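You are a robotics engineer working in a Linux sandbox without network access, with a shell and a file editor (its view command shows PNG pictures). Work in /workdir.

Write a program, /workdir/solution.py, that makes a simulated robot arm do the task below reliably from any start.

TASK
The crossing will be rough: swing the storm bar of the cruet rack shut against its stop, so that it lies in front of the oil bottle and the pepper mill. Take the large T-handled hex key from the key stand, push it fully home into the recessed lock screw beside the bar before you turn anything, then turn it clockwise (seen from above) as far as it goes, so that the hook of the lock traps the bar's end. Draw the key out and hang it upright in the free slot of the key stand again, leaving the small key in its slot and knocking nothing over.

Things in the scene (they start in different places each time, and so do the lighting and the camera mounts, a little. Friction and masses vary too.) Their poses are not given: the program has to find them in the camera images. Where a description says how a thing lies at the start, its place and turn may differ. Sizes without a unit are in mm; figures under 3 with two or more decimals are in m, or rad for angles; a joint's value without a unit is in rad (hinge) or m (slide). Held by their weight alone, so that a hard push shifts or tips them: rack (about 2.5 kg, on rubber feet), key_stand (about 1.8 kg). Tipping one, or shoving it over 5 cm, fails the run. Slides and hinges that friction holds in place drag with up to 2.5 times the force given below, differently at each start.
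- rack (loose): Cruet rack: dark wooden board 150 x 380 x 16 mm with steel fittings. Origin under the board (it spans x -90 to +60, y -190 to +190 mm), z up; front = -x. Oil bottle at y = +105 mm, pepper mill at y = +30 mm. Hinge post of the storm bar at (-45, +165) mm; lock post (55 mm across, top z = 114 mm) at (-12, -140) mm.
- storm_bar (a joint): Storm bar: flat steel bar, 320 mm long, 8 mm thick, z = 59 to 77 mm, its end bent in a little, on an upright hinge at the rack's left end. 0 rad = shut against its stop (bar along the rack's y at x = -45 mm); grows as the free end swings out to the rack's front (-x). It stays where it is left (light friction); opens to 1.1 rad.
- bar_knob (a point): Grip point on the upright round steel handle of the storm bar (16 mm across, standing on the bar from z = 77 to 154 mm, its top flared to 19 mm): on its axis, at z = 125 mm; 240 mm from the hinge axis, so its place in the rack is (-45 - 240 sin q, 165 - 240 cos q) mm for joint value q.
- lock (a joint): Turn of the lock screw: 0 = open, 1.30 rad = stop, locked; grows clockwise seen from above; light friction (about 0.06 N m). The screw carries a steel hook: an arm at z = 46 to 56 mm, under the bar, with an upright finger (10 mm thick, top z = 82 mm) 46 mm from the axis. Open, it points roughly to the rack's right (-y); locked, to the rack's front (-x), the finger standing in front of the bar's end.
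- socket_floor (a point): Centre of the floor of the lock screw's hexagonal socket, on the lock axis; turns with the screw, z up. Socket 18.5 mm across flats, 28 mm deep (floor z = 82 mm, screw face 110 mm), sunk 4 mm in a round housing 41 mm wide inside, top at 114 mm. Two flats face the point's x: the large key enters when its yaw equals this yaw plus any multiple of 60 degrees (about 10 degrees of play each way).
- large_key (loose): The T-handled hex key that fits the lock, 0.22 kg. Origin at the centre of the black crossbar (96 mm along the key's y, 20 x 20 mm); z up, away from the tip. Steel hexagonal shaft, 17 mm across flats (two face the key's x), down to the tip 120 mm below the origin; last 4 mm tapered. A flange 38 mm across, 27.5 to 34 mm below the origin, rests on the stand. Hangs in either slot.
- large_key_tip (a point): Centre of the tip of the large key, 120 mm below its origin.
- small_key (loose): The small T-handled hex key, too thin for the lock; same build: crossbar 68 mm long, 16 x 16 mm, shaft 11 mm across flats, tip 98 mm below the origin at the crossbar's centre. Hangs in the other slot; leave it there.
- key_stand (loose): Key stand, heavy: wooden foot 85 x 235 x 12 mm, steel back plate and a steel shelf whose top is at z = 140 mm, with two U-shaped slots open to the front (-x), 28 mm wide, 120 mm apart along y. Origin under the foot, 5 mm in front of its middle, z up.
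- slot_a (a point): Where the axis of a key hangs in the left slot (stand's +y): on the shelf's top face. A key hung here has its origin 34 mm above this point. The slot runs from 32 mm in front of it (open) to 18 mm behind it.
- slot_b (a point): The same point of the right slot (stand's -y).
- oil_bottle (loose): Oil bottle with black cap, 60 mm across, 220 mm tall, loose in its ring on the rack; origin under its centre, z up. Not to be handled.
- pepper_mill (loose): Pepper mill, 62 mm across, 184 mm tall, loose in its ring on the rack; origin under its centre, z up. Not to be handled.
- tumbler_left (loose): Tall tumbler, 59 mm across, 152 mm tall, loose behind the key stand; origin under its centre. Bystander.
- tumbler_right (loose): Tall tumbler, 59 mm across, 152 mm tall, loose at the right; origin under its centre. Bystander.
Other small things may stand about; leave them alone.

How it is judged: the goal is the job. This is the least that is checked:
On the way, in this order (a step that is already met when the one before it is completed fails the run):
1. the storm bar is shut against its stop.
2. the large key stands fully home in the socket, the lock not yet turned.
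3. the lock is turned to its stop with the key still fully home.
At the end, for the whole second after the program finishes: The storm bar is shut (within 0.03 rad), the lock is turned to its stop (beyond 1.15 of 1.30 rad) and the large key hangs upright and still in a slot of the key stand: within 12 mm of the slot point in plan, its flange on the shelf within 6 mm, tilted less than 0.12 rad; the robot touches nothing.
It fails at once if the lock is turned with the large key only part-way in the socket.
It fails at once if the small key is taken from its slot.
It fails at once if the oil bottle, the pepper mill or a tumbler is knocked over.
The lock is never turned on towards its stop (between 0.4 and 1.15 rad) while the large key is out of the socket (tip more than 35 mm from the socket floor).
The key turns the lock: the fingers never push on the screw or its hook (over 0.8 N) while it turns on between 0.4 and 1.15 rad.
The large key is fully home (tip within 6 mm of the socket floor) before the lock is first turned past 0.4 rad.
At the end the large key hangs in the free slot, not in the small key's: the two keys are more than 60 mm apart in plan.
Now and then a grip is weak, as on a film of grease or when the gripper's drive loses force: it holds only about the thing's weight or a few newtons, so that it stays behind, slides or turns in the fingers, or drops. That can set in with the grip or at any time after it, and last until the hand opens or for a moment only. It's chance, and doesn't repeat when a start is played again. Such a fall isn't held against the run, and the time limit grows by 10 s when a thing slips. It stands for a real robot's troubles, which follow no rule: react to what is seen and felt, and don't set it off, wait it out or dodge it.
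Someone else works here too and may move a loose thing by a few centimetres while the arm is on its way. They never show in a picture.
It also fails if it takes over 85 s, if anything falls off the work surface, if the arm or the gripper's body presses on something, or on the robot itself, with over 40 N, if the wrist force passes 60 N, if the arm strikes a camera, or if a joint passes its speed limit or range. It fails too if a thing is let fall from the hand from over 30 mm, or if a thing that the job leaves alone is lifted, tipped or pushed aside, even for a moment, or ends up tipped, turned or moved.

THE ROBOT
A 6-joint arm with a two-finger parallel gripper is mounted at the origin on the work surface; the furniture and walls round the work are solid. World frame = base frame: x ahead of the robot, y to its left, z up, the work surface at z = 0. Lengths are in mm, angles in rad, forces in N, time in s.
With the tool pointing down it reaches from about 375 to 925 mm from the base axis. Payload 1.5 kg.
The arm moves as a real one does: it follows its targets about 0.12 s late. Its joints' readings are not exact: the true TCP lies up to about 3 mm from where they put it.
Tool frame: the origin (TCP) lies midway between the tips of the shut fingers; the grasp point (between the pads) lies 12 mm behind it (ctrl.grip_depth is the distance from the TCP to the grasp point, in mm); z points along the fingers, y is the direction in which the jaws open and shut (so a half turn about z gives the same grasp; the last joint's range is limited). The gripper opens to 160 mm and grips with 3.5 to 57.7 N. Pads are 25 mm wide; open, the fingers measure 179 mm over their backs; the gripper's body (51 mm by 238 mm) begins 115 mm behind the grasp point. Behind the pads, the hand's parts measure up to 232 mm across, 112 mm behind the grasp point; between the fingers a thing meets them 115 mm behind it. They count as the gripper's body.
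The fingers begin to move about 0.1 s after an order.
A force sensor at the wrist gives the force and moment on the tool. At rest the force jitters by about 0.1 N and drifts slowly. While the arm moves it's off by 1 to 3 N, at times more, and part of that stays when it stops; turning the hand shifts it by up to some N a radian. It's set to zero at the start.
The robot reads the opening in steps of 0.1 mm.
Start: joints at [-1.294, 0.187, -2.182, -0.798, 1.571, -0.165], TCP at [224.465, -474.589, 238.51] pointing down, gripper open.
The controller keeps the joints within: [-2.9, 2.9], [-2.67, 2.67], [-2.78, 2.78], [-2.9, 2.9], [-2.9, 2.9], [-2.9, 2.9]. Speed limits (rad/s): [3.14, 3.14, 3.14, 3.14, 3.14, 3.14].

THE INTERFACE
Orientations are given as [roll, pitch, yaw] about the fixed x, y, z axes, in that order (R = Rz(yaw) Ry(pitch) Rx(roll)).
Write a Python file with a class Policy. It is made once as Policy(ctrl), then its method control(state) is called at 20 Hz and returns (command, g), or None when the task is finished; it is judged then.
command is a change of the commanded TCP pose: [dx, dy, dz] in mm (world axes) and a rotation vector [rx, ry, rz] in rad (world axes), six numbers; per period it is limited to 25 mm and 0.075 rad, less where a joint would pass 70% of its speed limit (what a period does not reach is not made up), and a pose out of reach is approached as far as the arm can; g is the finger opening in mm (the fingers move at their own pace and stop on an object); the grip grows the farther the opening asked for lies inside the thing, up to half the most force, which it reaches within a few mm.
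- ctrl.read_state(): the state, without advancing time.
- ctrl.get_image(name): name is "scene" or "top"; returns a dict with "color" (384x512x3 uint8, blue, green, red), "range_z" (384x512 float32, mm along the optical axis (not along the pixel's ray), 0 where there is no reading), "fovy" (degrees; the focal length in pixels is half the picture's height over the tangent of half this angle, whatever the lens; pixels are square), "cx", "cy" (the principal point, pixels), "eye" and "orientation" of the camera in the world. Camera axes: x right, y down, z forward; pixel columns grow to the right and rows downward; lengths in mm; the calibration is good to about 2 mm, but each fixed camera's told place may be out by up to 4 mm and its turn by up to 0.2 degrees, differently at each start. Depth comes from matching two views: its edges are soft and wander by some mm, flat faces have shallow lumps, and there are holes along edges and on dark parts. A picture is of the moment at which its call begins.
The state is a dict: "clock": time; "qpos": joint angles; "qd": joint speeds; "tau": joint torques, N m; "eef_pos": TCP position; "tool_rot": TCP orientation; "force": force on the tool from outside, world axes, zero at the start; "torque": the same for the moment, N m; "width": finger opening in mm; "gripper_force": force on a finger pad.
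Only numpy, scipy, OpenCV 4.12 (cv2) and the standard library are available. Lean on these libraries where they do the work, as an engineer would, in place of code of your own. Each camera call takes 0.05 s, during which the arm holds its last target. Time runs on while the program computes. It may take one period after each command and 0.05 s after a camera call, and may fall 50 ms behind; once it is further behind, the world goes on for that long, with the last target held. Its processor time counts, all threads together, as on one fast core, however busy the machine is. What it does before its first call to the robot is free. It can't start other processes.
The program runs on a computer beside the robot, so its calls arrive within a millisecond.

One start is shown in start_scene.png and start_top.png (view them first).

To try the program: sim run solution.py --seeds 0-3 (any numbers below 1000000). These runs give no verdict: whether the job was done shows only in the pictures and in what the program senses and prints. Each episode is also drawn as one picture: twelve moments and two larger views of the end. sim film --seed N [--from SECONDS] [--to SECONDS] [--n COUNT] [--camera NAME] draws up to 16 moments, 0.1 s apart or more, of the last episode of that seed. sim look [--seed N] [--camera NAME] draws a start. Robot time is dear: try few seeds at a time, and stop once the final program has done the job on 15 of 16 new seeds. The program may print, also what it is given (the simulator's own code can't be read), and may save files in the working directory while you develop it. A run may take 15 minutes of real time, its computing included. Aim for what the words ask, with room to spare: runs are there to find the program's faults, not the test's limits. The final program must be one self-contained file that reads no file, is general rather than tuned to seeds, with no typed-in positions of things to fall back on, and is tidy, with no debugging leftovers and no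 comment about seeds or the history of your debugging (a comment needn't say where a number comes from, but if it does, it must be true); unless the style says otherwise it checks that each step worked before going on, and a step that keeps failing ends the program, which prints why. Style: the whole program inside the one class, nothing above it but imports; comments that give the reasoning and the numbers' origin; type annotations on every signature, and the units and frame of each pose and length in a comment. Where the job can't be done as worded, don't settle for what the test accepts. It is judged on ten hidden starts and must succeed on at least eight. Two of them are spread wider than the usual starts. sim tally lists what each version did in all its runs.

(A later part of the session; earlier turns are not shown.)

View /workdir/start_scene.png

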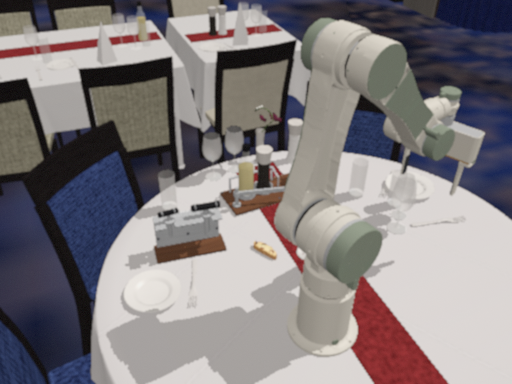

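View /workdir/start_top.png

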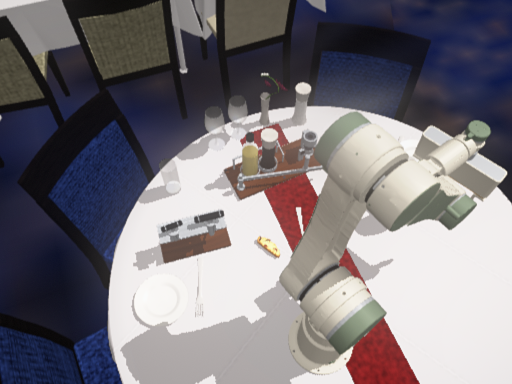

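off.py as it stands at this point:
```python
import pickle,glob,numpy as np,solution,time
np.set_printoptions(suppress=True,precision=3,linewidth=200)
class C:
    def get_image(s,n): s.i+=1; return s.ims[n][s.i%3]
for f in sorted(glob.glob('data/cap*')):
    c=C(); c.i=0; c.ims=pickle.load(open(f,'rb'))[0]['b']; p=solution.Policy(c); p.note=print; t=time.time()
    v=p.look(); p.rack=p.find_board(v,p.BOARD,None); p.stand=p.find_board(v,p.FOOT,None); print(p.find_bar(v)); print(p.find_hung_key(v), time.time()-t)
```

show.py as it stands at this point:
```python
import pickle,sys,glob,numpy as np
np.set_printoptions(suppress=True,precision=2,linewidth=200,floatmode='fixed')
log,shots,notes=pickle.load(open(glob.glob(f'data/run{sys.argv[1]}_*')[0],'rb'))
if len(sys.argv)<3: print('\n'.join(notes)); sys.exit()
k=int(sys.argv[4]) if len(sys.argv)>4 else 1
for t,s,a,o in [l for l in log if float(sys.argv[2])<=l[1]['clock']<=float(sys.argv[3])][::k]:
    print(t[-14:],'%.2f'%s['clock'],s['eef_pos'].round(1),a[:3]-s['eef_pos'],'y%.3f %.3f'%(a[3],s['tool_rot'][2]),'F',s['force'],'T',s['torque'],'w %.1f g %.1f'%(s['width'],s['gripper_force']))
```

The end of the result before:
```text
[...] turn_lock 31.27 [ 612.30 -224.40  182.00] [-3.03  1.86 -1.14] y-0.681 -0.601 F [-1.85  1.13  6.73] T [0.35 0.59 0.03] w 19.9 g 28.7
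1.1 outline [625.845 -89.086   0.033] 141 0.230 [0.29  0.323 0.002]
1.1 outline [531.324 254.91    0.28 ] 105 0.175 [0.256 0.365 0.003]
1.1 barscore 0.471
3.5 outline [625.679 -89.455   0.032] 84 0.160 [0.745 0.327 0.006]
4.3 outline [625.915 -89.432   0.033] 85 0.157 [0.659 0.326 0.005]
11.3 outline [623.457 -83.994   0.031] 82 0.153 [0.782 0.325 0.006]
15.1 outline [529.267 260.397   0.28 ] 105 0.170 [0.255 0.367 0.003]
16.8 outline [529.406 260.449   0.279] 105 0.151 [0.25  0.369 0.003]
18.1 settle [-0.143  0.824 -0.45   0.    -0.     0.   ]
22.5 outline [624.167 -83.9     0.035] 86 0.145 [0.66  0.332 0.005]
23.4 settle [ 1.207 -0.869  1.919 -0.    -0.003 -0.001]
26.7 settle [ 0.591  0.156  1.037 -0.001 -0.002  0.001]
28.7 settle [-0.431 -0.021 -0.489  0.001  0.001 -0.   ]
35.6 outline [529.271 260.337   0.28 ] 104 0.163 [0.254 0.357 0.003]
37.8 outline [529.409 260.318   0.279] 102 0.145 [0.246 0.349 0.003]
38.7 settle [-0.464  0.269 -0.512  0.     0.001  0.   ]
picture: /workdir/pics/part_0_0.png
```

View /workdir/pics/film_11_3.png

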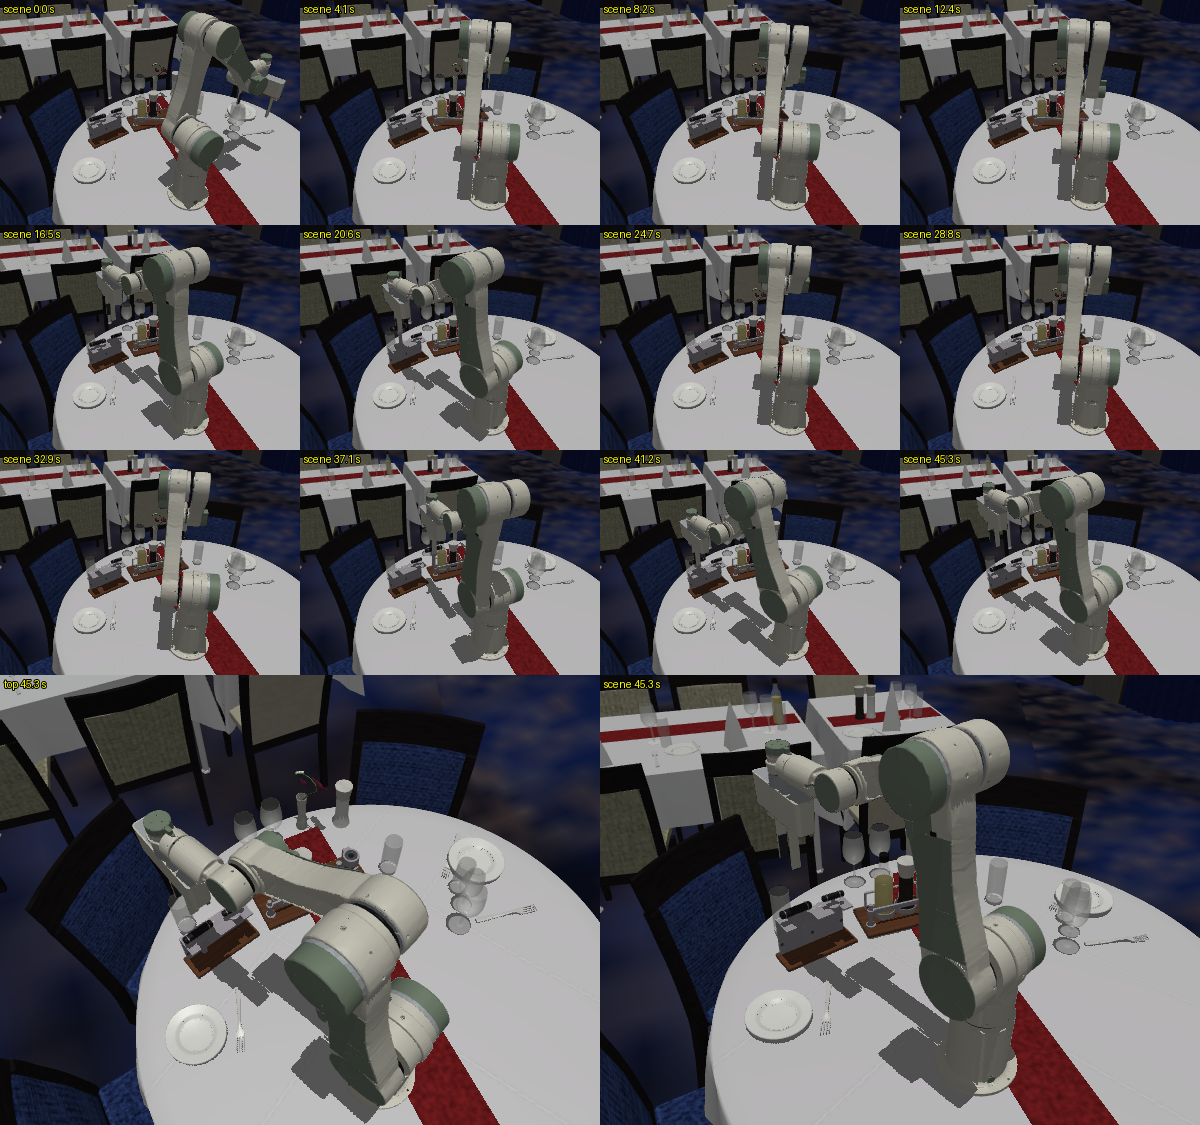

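```bash
cd /workdir; cat > fk.py <<'E'
import pickle,glob,numpy as np,cv2
from scipy.spatial.transform import Rotation as R
np.set_printoptions(suppress=True,precision=3,linewidth=200)
L=[l[1] for f in glob.glob('data/run*') for l in pickle.load(open(f,'rb'))[0]]
q=np.array([s['qpos'] for s in L]); p=np.array([s['eef_pos'] for s in L]); M=R.from_euler('xyz',[s['tool_rot'] for s in L]).as_matrix()
e=np.c_[np.cos(q[:,0]),np.sin(q[:,0]),0*q[:,0]]; t=np.c_[-e[:,1],e[:,0],0*q[:,0]]; z=np.array([0,0,1.])+0*e
d=lambda a:e*np.sin(a)[:,None]+z*np.cos(a)[:,None]
A=np.stack([z,e,d(q[:,1]),d(q[:,1]-q[:,2]),t,d(q[:,1]-q[:,2]+q[:,3]),M[:,:,2],M[:,:,0],M[:,:,1]],-1).reshape(-1,9)
x,res,_,_=np.linalg.lstsq(A,p.ravel(),rcond=None); print(x,np.std(A@x-p.ravel()))
print(np.corrcoef((M[:,:,2]*t).sum(1),q[:,4])[0,1])
log,shots,_=pickle.load(open(glob.glob('data/run6_*')[0],'rb'))
cv2.imwrite('o.png',np.hstack([cv2.resize(s[3]['color'][200:300,210:310],None,fx=9,fy=9,interpolation=cv2.INTER_CUBIC) for s in shots[-2:]]))
E
python3 fk.py
```

View /workdir/o.png

```text
[339.56  -0.   420.47 333.94  86.33 206.47 275.17   0.    -0.  ] 3.030879224787239e-13
0.999992811172725
```

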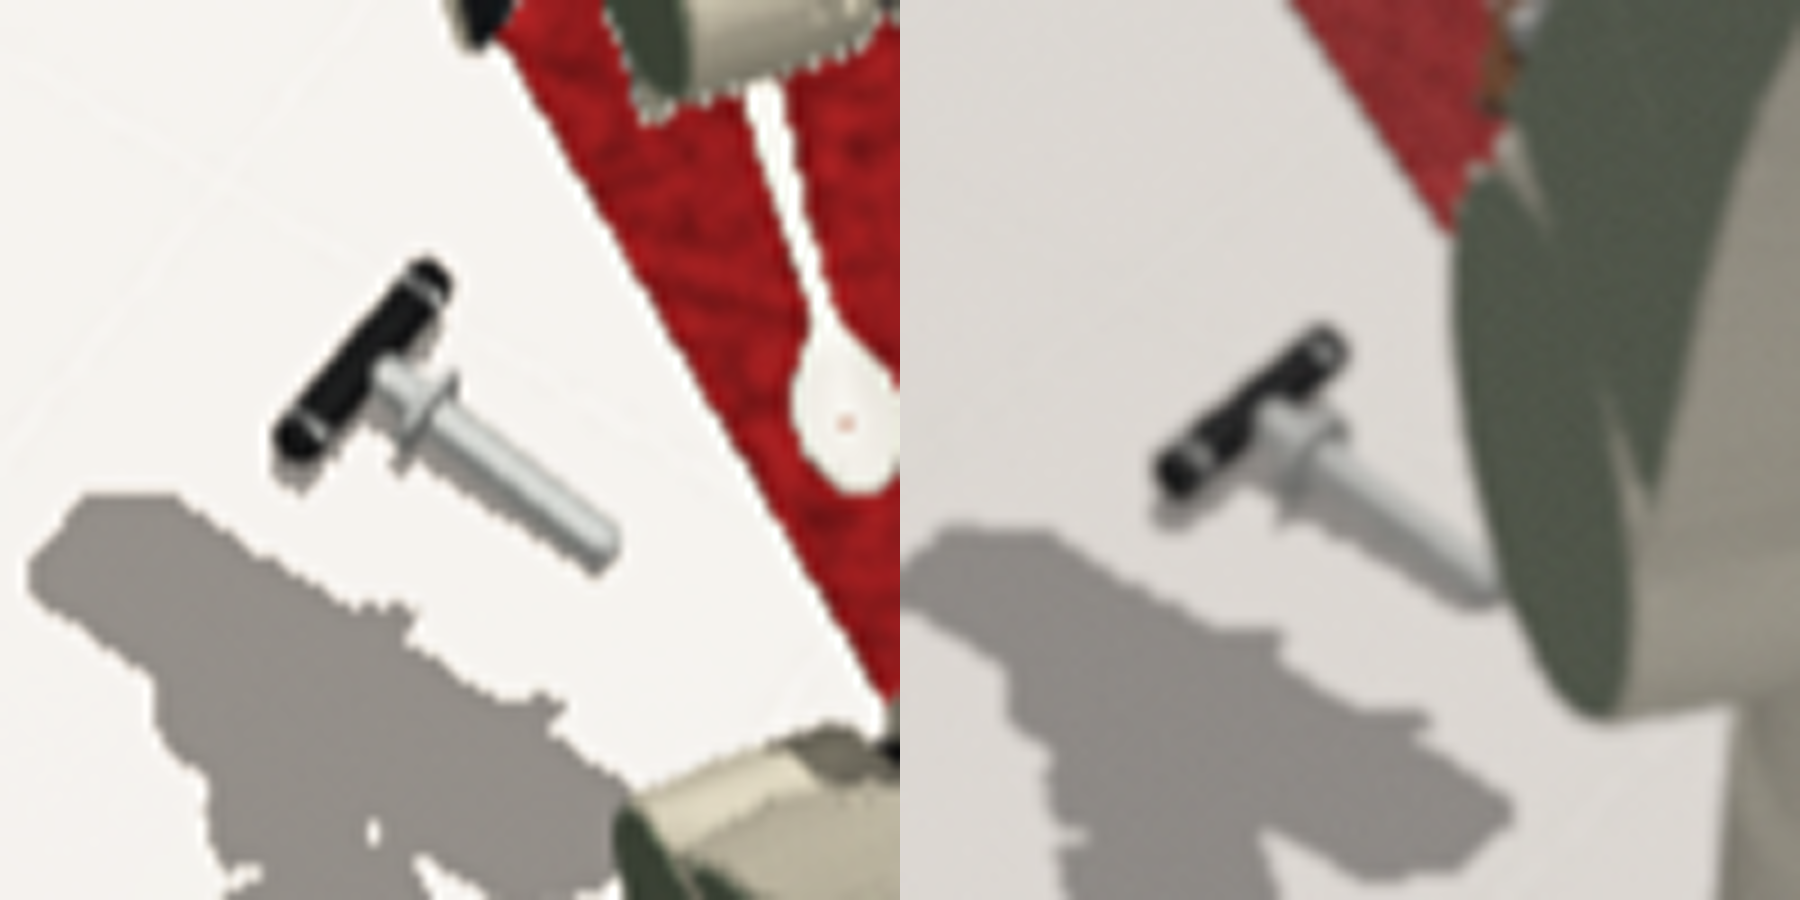

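```bash
cd /workdir; cat > off.py <<'E'
import pickle,glob,numpy as np,solution,cv2
np.set_printoptions(suppress=True,precision=3,linewidth=200)
class C:
    def get_image(s,n): s.i+=1; return s.ims[s.i%len(s.ims)]
T=[]
for f in ['7','8','9','10']:
    log,shots,_=pickle.load(open(glob.glob(f'data/run{f}_*')[0],'rb'))
    c=C(); c.i=0; c.ims=[s[3] for s in shots[:2]]; p=solution.Policy(c)
    v=p.look(); p.rack=p.find_board(v,p.BOARD,None); a=p.find_bar(v)
    im=cv2.resize(v['colour'].astype('uint8'),None,fx=4,fy=4,interpolation=cv2.INTER_CUBIC)
    for q in [p.knob(a)+[0,0,154],p.knob(a)+[0,0,77],p.HINGE+[0,0,77],p.LOCK+[0,0,114]]:
        cv2.circle(im,tuple(((p.project(v,p.place(p.rack,q))+.5)*4).astype(int)),3,(0,255,0),-1)
    T.append(im[120*4:220*4,200*4:350*4])
    print([round(s['gripper_force'],1) for t,s,_,_ in log if t.startswith('shut_bar')][22:])
    g=[s['gripper_force'] for t,s,_,_ in log if t.split('/')[0] in('insert_key','turn_lock','draw_key')]
    if g: print(min(g),max(g))
cv2.imwrite('o.png',np.vstack([np.hstack(T[:2]),np.hstack(T[2:])]))
log,shots=pickle.load(open('data/exp4.pkl','rb'))
p.note=print; p.rack=np.array([670.3,-137.5,-.198])
for t,top,sc in shots[4:8]:
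    for ims in(top,sc): c.ims=ims; print(t); p.find_board(p.look(),p.FOOT,np.array([463,215,-.2]))
E
python3 off.py; python3 show.py 9 17.9 21 2
```

View /workdir/o.png

```text
[0.0, 0.0, 0.0, 0.0, 0.0, 0.0, 0.0, 0.0, 0.0, 0.0, 0.0, 0.0, 0.0, 0.0, 0.0, 0.0, 0.0, 0.0, 0.0, 0.0, 0.0, 0.4, 0.3, 0.3, 0.3, 0.3, 0.3, 0.3, 0.3, 0.3, 0.3, 0.2, 0.2, 0.2, 0.2, 0.1, 0.1, 0.0, 0.0, 0.1, 0.1, 0.3, 0.3, 0.3, 0.3, 0.3, 0.3, 0.3, 0.3, 0.3, 1.6, 3.2, 4.4, 5.2, 5.5, 5.5, 3.7, 0.0, 0.0, 0.0, 0.0, 0.0, 0.0, 0.0, 0.0, 0.0, 0.0, 0.0, 0.0, 0.0, 0.0, 0.0]
[0.0, 0.0, 0.0, 0.0, 0.0, 0.0, 0.0, 0.0, 0.0, 0.0, 0.0, 0.0, 0.0, 0.0, 0.0, 0.0, 0.0, 0.0, 0.0, 0.0, 0.0, 0.0, 0.5, 0.5, 0.5, 0.5, 0.5, 0.5, 0.5, 0.5, 0.5, 0.5, 0.4, 0.4, 0.4, 0.3, 0.3, 0.3, 0.3, 0.3, 0.3, 0.3, 0.3, 0.4, 0.4, 0.4, 0.4, 0.4, 0.4, 0.4, 0.4, 0.4, 0.4, 0.4, 0.4, 1.1, 2.4, 3.5, 4.4, 4.6, 4.6, 3.2, 0.0, 0.0, 0.0, 0.0, 0.0, 0.0, 0.0, 0.0, 0.0, 0.0, 0.0, 0.0, 0.0, 0.0, 0.0]
28.8302081823349 28.94105315208435
[0.0, 0.0, 0.0, 0.0, 0.0, 0.0, 0.0, 0.0, 0.0, 0.0, 0.0, 0.0, 0.0, 0.0, 0.0, 0.0, 0.0, 0.0, 0.0, 0.0, 0.0, 0.8, 0.5, 0.5, 0.5, 0.5, 0.5, 0.5, 0.5, 0.5, 0.5, 0.4, 0.4, 0.4, 0.3, 0.3, 0.3, 0.3, 0.2, 0.2, 0.1, 0.2, 0.2, 0.4, 0.4, 0.4, 0.4, 0.4, 0.4, 0.4, 0.4, 0.4, 0.4, 1.7, 3.3, 4.6, 5.2, 5.4, 5.4, 3.9, 0.0, 0.0, 0.0, 0.0, 0.0, 0.0, 0.0, 0.0, 0.0, 0.0, 0.0, 0.0, 0.0, 0.0, 0.0]
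28.52523657012398 28.82157011442582
[0.0, 0.0, 0.0, 0.0, 0.0, 0.0, 0.0, 0.0, 0.0, 0.0, 0.0, 0.0, 0.0, 0.0, 0.0, 0.0, 0.0, 0.0, 0.0, 0.0, 0.0, 0.0, 0.0, 0.0, 0.2, 0.4, 0.4, 0.4, 0.4, 0.4, 0.4, 0.4, 0.4, 0.4, 0.4, 0.4, 0.4, 0.3, 0.3, 0.3, 0.3, 0.3, 0.2, 0.3, 0.2, 0.2, 0.2, 0.3, 0.3, 0.3, 0.3, 0.3, 0.3, 0.4, 0.3, 0.3, 0.3, 0.3, 0.3, 0.9, 2.2, 3.7, 4.9, 5.7, 5.9, 5.9, 4.1, 0.0, 0.0, 0.0, 0.0, 0.0, 0.0, 0.0, 0.0, 0.0, 0.0, 0.0, 0.0, 0.0, 0.0, 0.0]
28.84568899869919 28.87412577867508
stand
board [ 85. 235.] 1.0369909652690863
outline [463.212 215.158  -0.196] 100 0.12772235648024385 [0.227 0.313 0.003]
stand
board [ 85. 235.] 0.19300239801705257
stand
board [ 85. 235.] 0.9020635168961202
outline [463.173 214.642  -0.195] 83 0.10329367022526943 [0.232 0.344 0.004]
stand
board [ 85. 235.] 0.2026696700954318
grip
board [ 85. 235.] 0.7071985978566959
outline [463.061 214.665  -0.198] 70 0.09803043293509886 [0.284 0.339 0.005]
grip
board [ 85. 235.] 0.17736535904255318
lift
board [ 85. 235.] 1.051113110137672
outline [463.26  215.133  -0.196] 102 0.13495903544091653 [0.224 0.299 0.003]
lift
board [ 85. 235.] 0.22528064866239048
ake_key/settle 17.93 [510.30 317.30 207.20] [-1.30  1.19 -2.21] y-1.385 -1.386 F [0.45 0.16 0.09] T [ 0.02 -0.00  0.01] w 56.0 g 0.0
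ake_key/settle 18.02 [509.20 317.70 205.50] [-0.14  0.82 -0.45] y-1.385 -1.385 F [-0.08 -0.43 -0.31] T [ 0.01  0.02 -0.01] w 56.0 g 0.0
take_key/move 18.12 [508.40 318.10 204.20] [ 0.61  0.42 -3.73] y-1.385 -1.384 F [-0.09 -0.33 -0.42] T [0.02 0.01 0.01] w 56.0 g 0.0
take_key/move 18.23 [509.10 318.80 203.30] [ -0.03  -0.30 -13.29] y-1.385 -1.384 F [ 0.46 -0.21  0.96] T [ 0.03  0.00 -0.01] w 56.0 g 0.0
take_key/move 18.32 [509.50 319.10 196.90] [ -0.47  -0.63 -18.88] y-1.385 -1.384 F [0.57 0.32 1.67] T [ 0.01 -0.03 -0.01] w 56.0 g 0.0
take_key/move 18.43 [508.20 318.50 183.70] [  0.85   0.02 -17.75] y-1.385 -1.384 F [-0.50  0.00 -0.44] T [ 0.01  0.01 -0.00] w 56.0 g 0.0
take_key/move 18.52 [507.70 318.30 170.90] [  1.39   0.22 -13.36] y-1.385 -1.384 F [ 0.69  0.32 -0.04] T [0.02 0.01 0.00] w 56.0 g 0.0
take_key/move 18.62 [507.20 318.00 159.30] [ 1.80  0.48 -4.35] y-1.385 -1.384 F [ 0.23  0.18 -0.74] T [ 0.03 -0.01  0.01] w 56.0 g 0.0
_key/grip/wait 18.73 [506.70 317.80 152.70] [2.39 0.74 2.34] y-1.385 -1.384 F [ 0.05  0.07 -1.64] T [-0.00  0.00 -0.01] w 56.0 g 0.0
_key/grip/wait 18.82 [507.80 318.40 153.10] [1.19 0.12 1.93] y-1.385 -1.384 F [ 0.09 -0.12 -0.12] T [ 0.02 -0.01  0.00] w 56.0 g 0.0
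_key/grip/wait 18.93 [508.10 318.50 153.50] [0.92 0.04 1.50] y-1.385 -1.384 F [-0.13 -0.18 -0.45] T [-0.02  0.02  0.00] w 56.0 g 0.0
_key/grip/wait 19.02 [508.40 318.60 154.00] [ 0.64 -0.13  1.04] y-1.385 -1.384 F [ 0.28 -0.22  0.01] T [ 0.01 -0.03 -0.01] w 51.6 g 0.0
_key/grip/wait 19.12 [508.30 318.60 153.90] [ 0.79 -0.08  1.11] y-1.385 -1.384 F [-0.20  0.02 -0.42] T [0.03 0.01 0.01] w 34.0 g 0.0
_key/grip/wait 19.23 [508.50 318.60 154.10] [ 0.57 -0.11  0.88] y-1.385 -1.384 F [-0.15 -0.41  0.69] T [ 0.03 -0.03 -0.02] w 19.9 g 28.6
_key/grip/wait 19.32 [508.50 318.60 154.10] [ 0.58 -0.12  0.88] y-1.385 -1.384 F [ 0.12 -0.16  0.39] T [ 0.02 -0.03 -0.01] w 19.9 g 28.6
take_key/move 19.43 [508.50 318.60 154.10] [ 0.58 -0.12  5.87] y-1.385 -1.384 F [ 0.05 -0.14  0.46] T [ 0.01 -0.05  0.01] w 19.9 g 28.6
take_key/move 19.52 [506.90 317.90 154.30] [ 2.15  0.62 17.41] y-1.385 -1.384 F [ 0.90 -0.36 -3.29] T [ 0.02 -0.06 -0.00] w 19.9 g 28.6
take_key/move 19.62 [504.60 316.90 159.60] [ 4.41  1.56 30.40] y-1.385 -1.384 F [-0.56 -0.28 -4.94] T [ 0.01  0.08 -0.02] w 19.9 g 28.6
take_key/move 19.73 [506.10 317.60 175.40] [ 2.94  0.92 34.57] y-1.385 -1.384 F [ 0.50  0.01 -3.04] T [ 0.06 -0.04 -0.00] w 19.9 g 28.6
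take_key/move 19.82 [506.70 317.90 195.60] [ 2.30  0.57 34.43] y-1.385 -1.384 F [ 0.74 -1.05 -2.89] T [0.04 0.01 0.00] w 19.9 g 28.6
take_key/move 19.93 [507.20 318.10 216.50] [ 1.85  0.38 33.54] y-1.385 -1.384 F [-0.58 -0.52 -2.17] T [ 0.03 -0.00  0.00] w 19.9 g 28.6
take_key/move 20.02 [507.00 318.00 236.50] [ 2.06  0.47 28.54] y-1.385 -1.384 F [-0.69 -0.09 -2.46] T [0.02 0.02 0.01] w 19.9 g 28.6
take_key/move 20.12 [507.60 318.40 255.70] [ 1.44  0.13 17.66] y-1.385 -1.384 F [-0.02 -0.18 -2.09] T [0.04 0.00 0.01] w 19.9 g 28.6
take_key/move 20.23 [508.10 318.70 269.10] [ 0.94 -0.19  5.89] y-1.385 -1.384 F [-0.17  0.46 -1.55] T [0.03 0.01 0.02] w 19.9 g 28.6
nsert_key/move 20.32 [508.00 318.70 274.40] [-6.47 -2.46  1.44] y-1.385 -1.384 F [-0.02  0.30 -1.46] T [ 0.05 -0.01 -0.01] w 19.9 g 28.6
nsert_key/move 20.43 [505.20 317.20 273.50] [-21.13  -6.36   4.42] y-1.385 -1.384 F [ 1.66  0.16 -3.35] T [ 0.07 -0.22  0.00] w 19.9 g 28.6
nsert_key/move 20.52 [492.80 313.30 273.10] [-29.72 -15.26   7.31] y-1.373 -1.385 F [ 1.72  0.29 -2.95] T [ 0.08 -0.16 -0.01] w 19.9 g 28.6
nsert_key/move 20.62 [473.20 305.90 275.60] [-30.25 -31.14   7.27] y-1.344 -1.377 F [ 0.29  1.21 -3.53] T [ 0.18 -0.04  0.00] w 19.9 g 28.6
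nsert_key/move 20.73 [452.00 290.10 279.00] [-21.01 -46.87   5.54] y-1.295 -1.354 F [-1.70  2.27 -2.63] T [0.27 0.03 0.00] w 19.9 g 28.6
nsert_key/move 20.82 [434.40 263.80 281.80] [ -4.60 -59.57   3.18] y-1.228 -1.315 F [-2.20  1.38 -2.70] T [ 0.21  0.23 -0.02] w 19.9 g 28.6
nsert_key/move 20.93 [426.80 229.80 283.70] [  6.07 -67.40   1.27] y-1.154 -1.258 F [-0.44  1.18 -1.66] T [0.16 0.19 0.01] w 19.9 g 28.6
```

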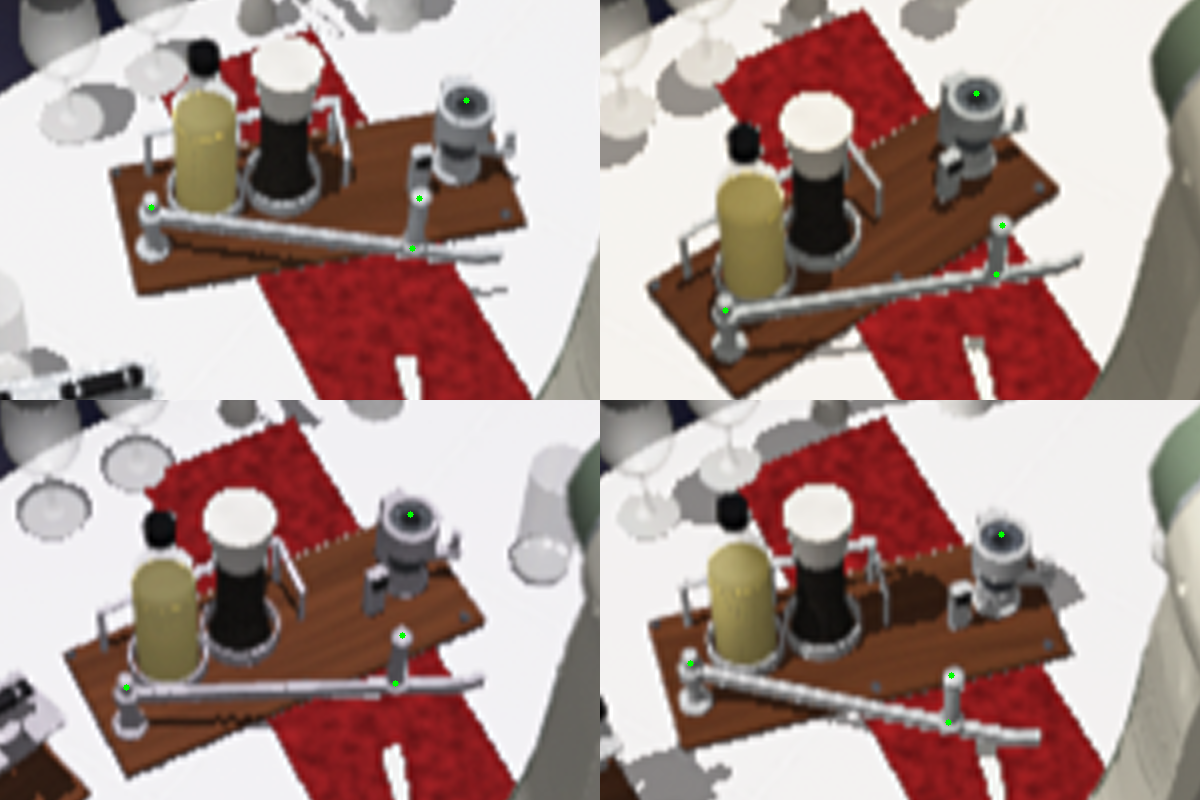

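```bash
cd /workdir; for s in $(seq 13 60); do sim look --seed $s --camera top >/dev/null; done; python3 - <<'E'
import cv2,numpy as np,pickle,glob
R=[]
for i in range(1,61):
    im=cv2.imread(f'pics/look_{i}.png'); v=im[120:270,120:330].max(2); R.append((np.percentile(v,1),np.percentile(v,70),i))
print(sorted(R)[::-1][:10]); print(sorted(R,key=lambda r:r[1])[:8])
ids=[r[2] for r in sorted(R)[::-1][:4]]+[r[2] for r in sorted(R,key=lambda r:r[1])[:4]]
T=[]
for i in ids:
    im=cv2.imread(f'pics/look_{i}.png')[100:290,100:350]; h,s,v=cv2.split(cv2.cvtColor(im.astype('f')/255,cv2.COLOR_BGR2HSV))
    m=((h>9)&(h<36)&(s>.2)).astype('uint8')*255
    T.append(cv2.resize(np.hstack([im,cv2.cvtColor(m,8)]),None,fx=2,fy=2))
cv2.imwrite('o.png',np.vstack([np.hstack(T[i:i+2]) for i in range(0,8,2)]))
for k in (0,2):
    c=pickle.load(open(glob.glob(f'data/cap{k}*')[0],'rb'))[0]['b']['scene'][0]['color']; print(np.percentile(c[120:270,120:330].max(2),1), c[243,190],c[250,160],c[232,180])
E
```

View /workdir/o.png

```text
[(np.float64(39.0), np.float64(236.0), 58), (np.float64(35.0), np.float64(241.0), 34), (np.float64(34.0), np.float64(240.0), 35), (np.float64(32.99000000000001), np.float64(241.0), 10), (np.float64(30.0), np.float64(245.0), 17), (np.float64(30.0), np.float64(231.0), 25), (np.float64(29.0), np.float64(242.0), 21), (np.float64(29.0), np.float64(240.0), 60), (np.float64(28.0), np.float64(241.0), 13), (np.float64(27.0), np.float64(241.0), 19)]
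[(np.float64(12.0), np.float64(222.0), 23), (np.float64(21.0), np.float64(228.0), 20), (np.float64(30.0), np.float64(231.0), 25), (np.float64(10.0), np.float64(235.0), 44), (np.float64(14.0), np.float64(235.0), 52), (np.float64(11.0), np.float64(236.0), 11), (np.float64(39.0), np.float64(236.0), 58), (np.float64(11.0), np.float64(238.0), 56)]
43.0 [76 80 89] [ 92 103 125] [128 126 124]
25.0 [59 62 72] [64 69 80] [91 92 93]
```

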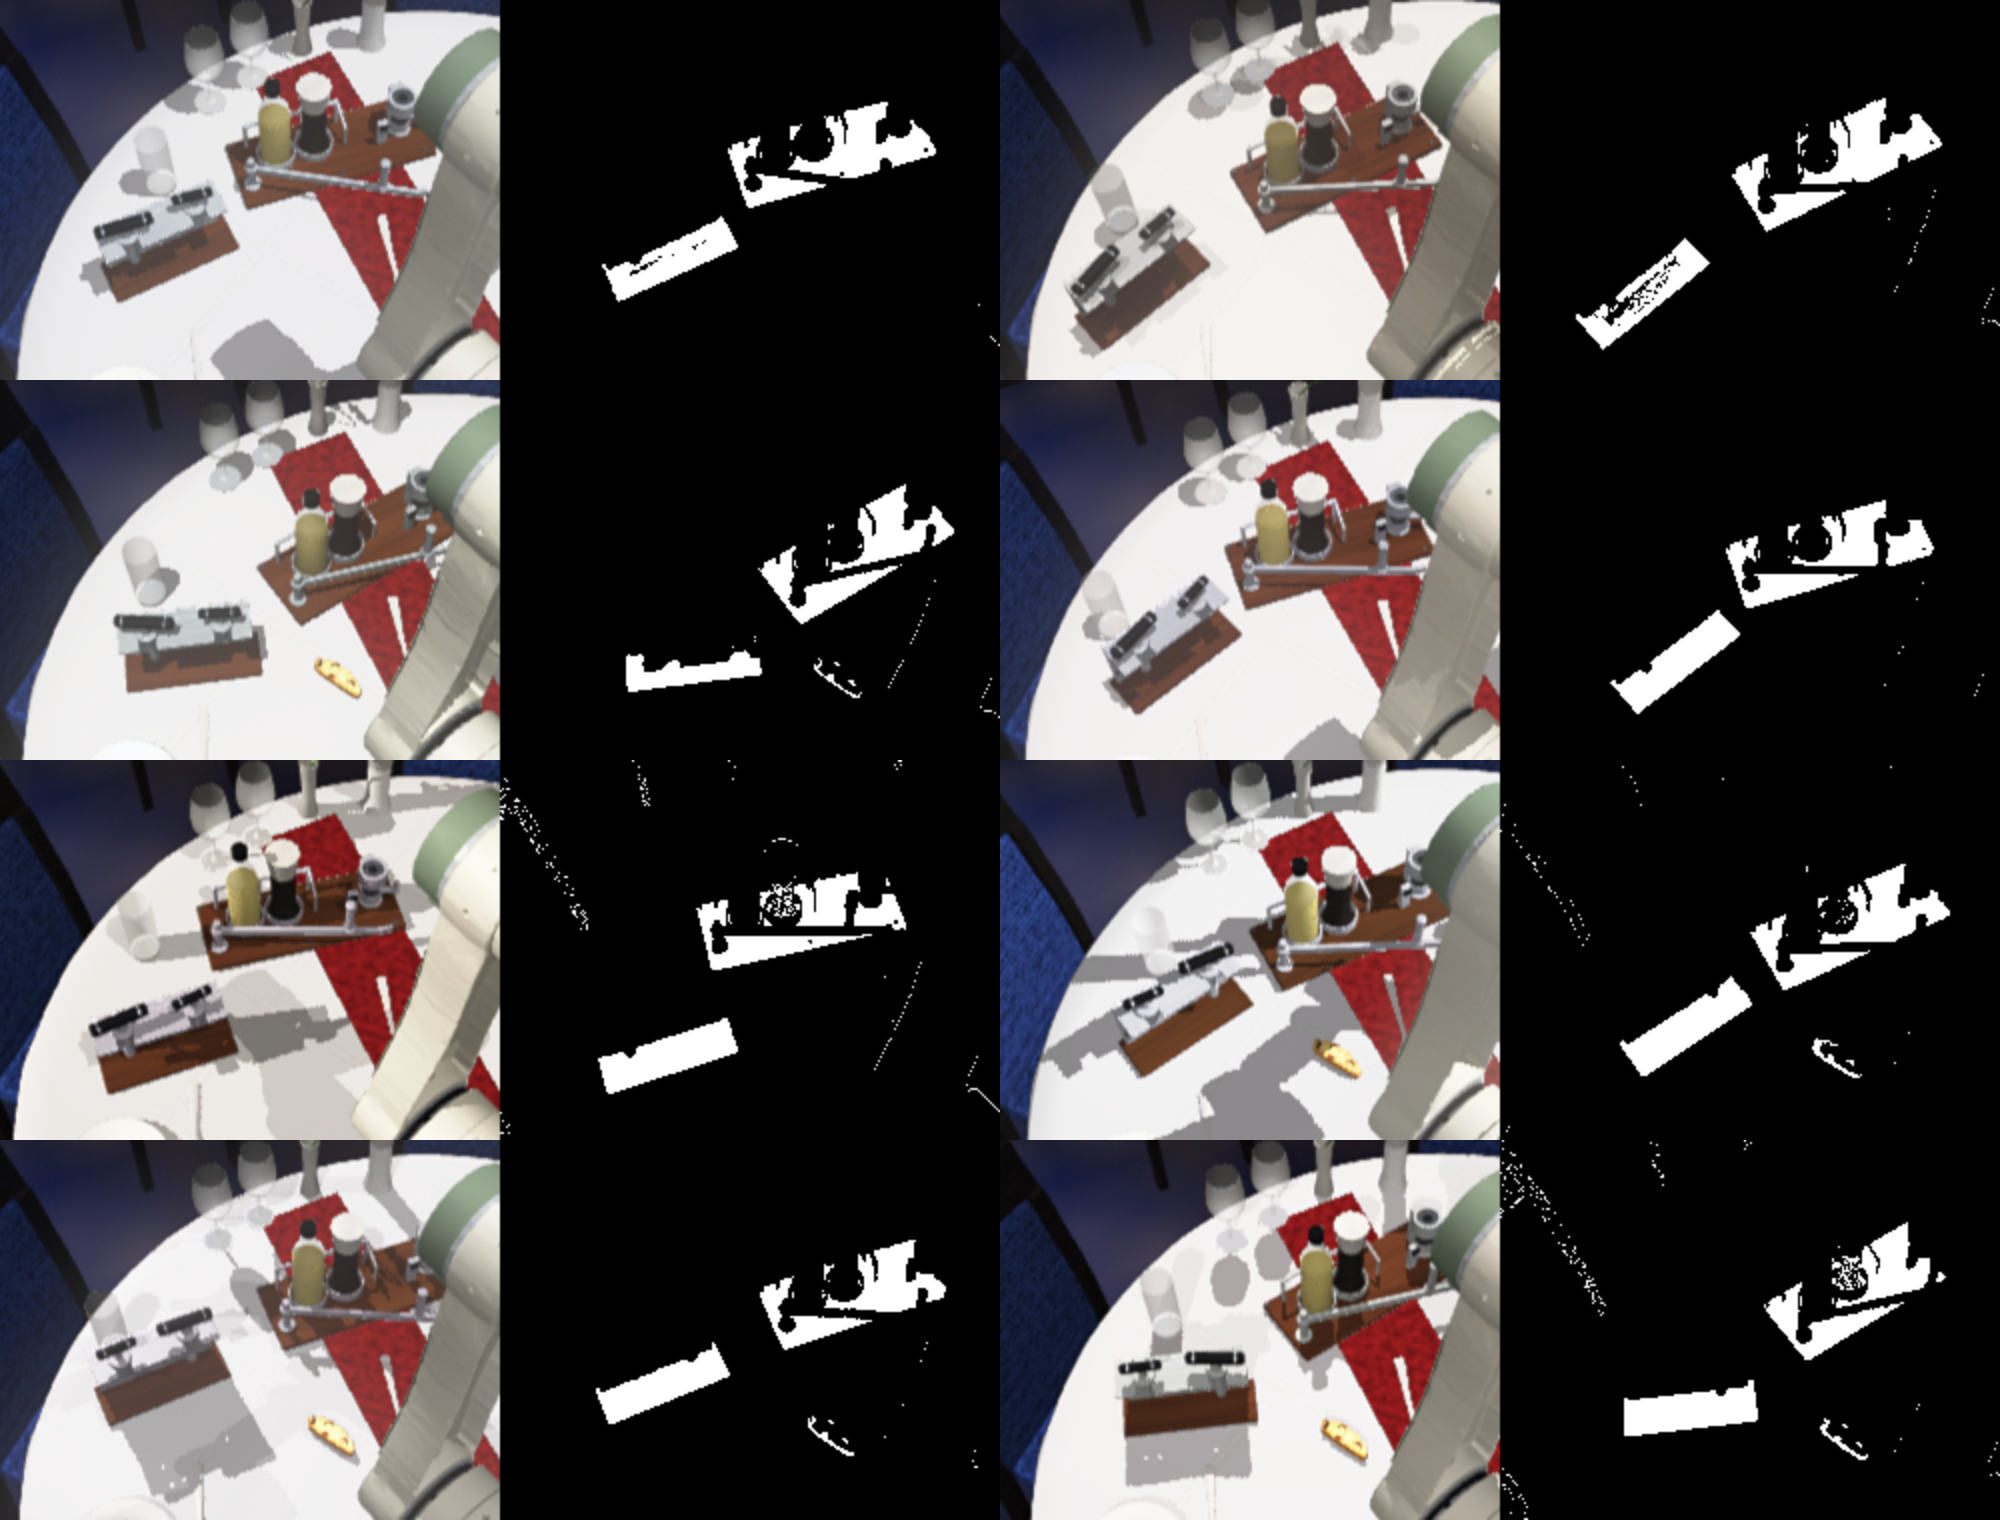

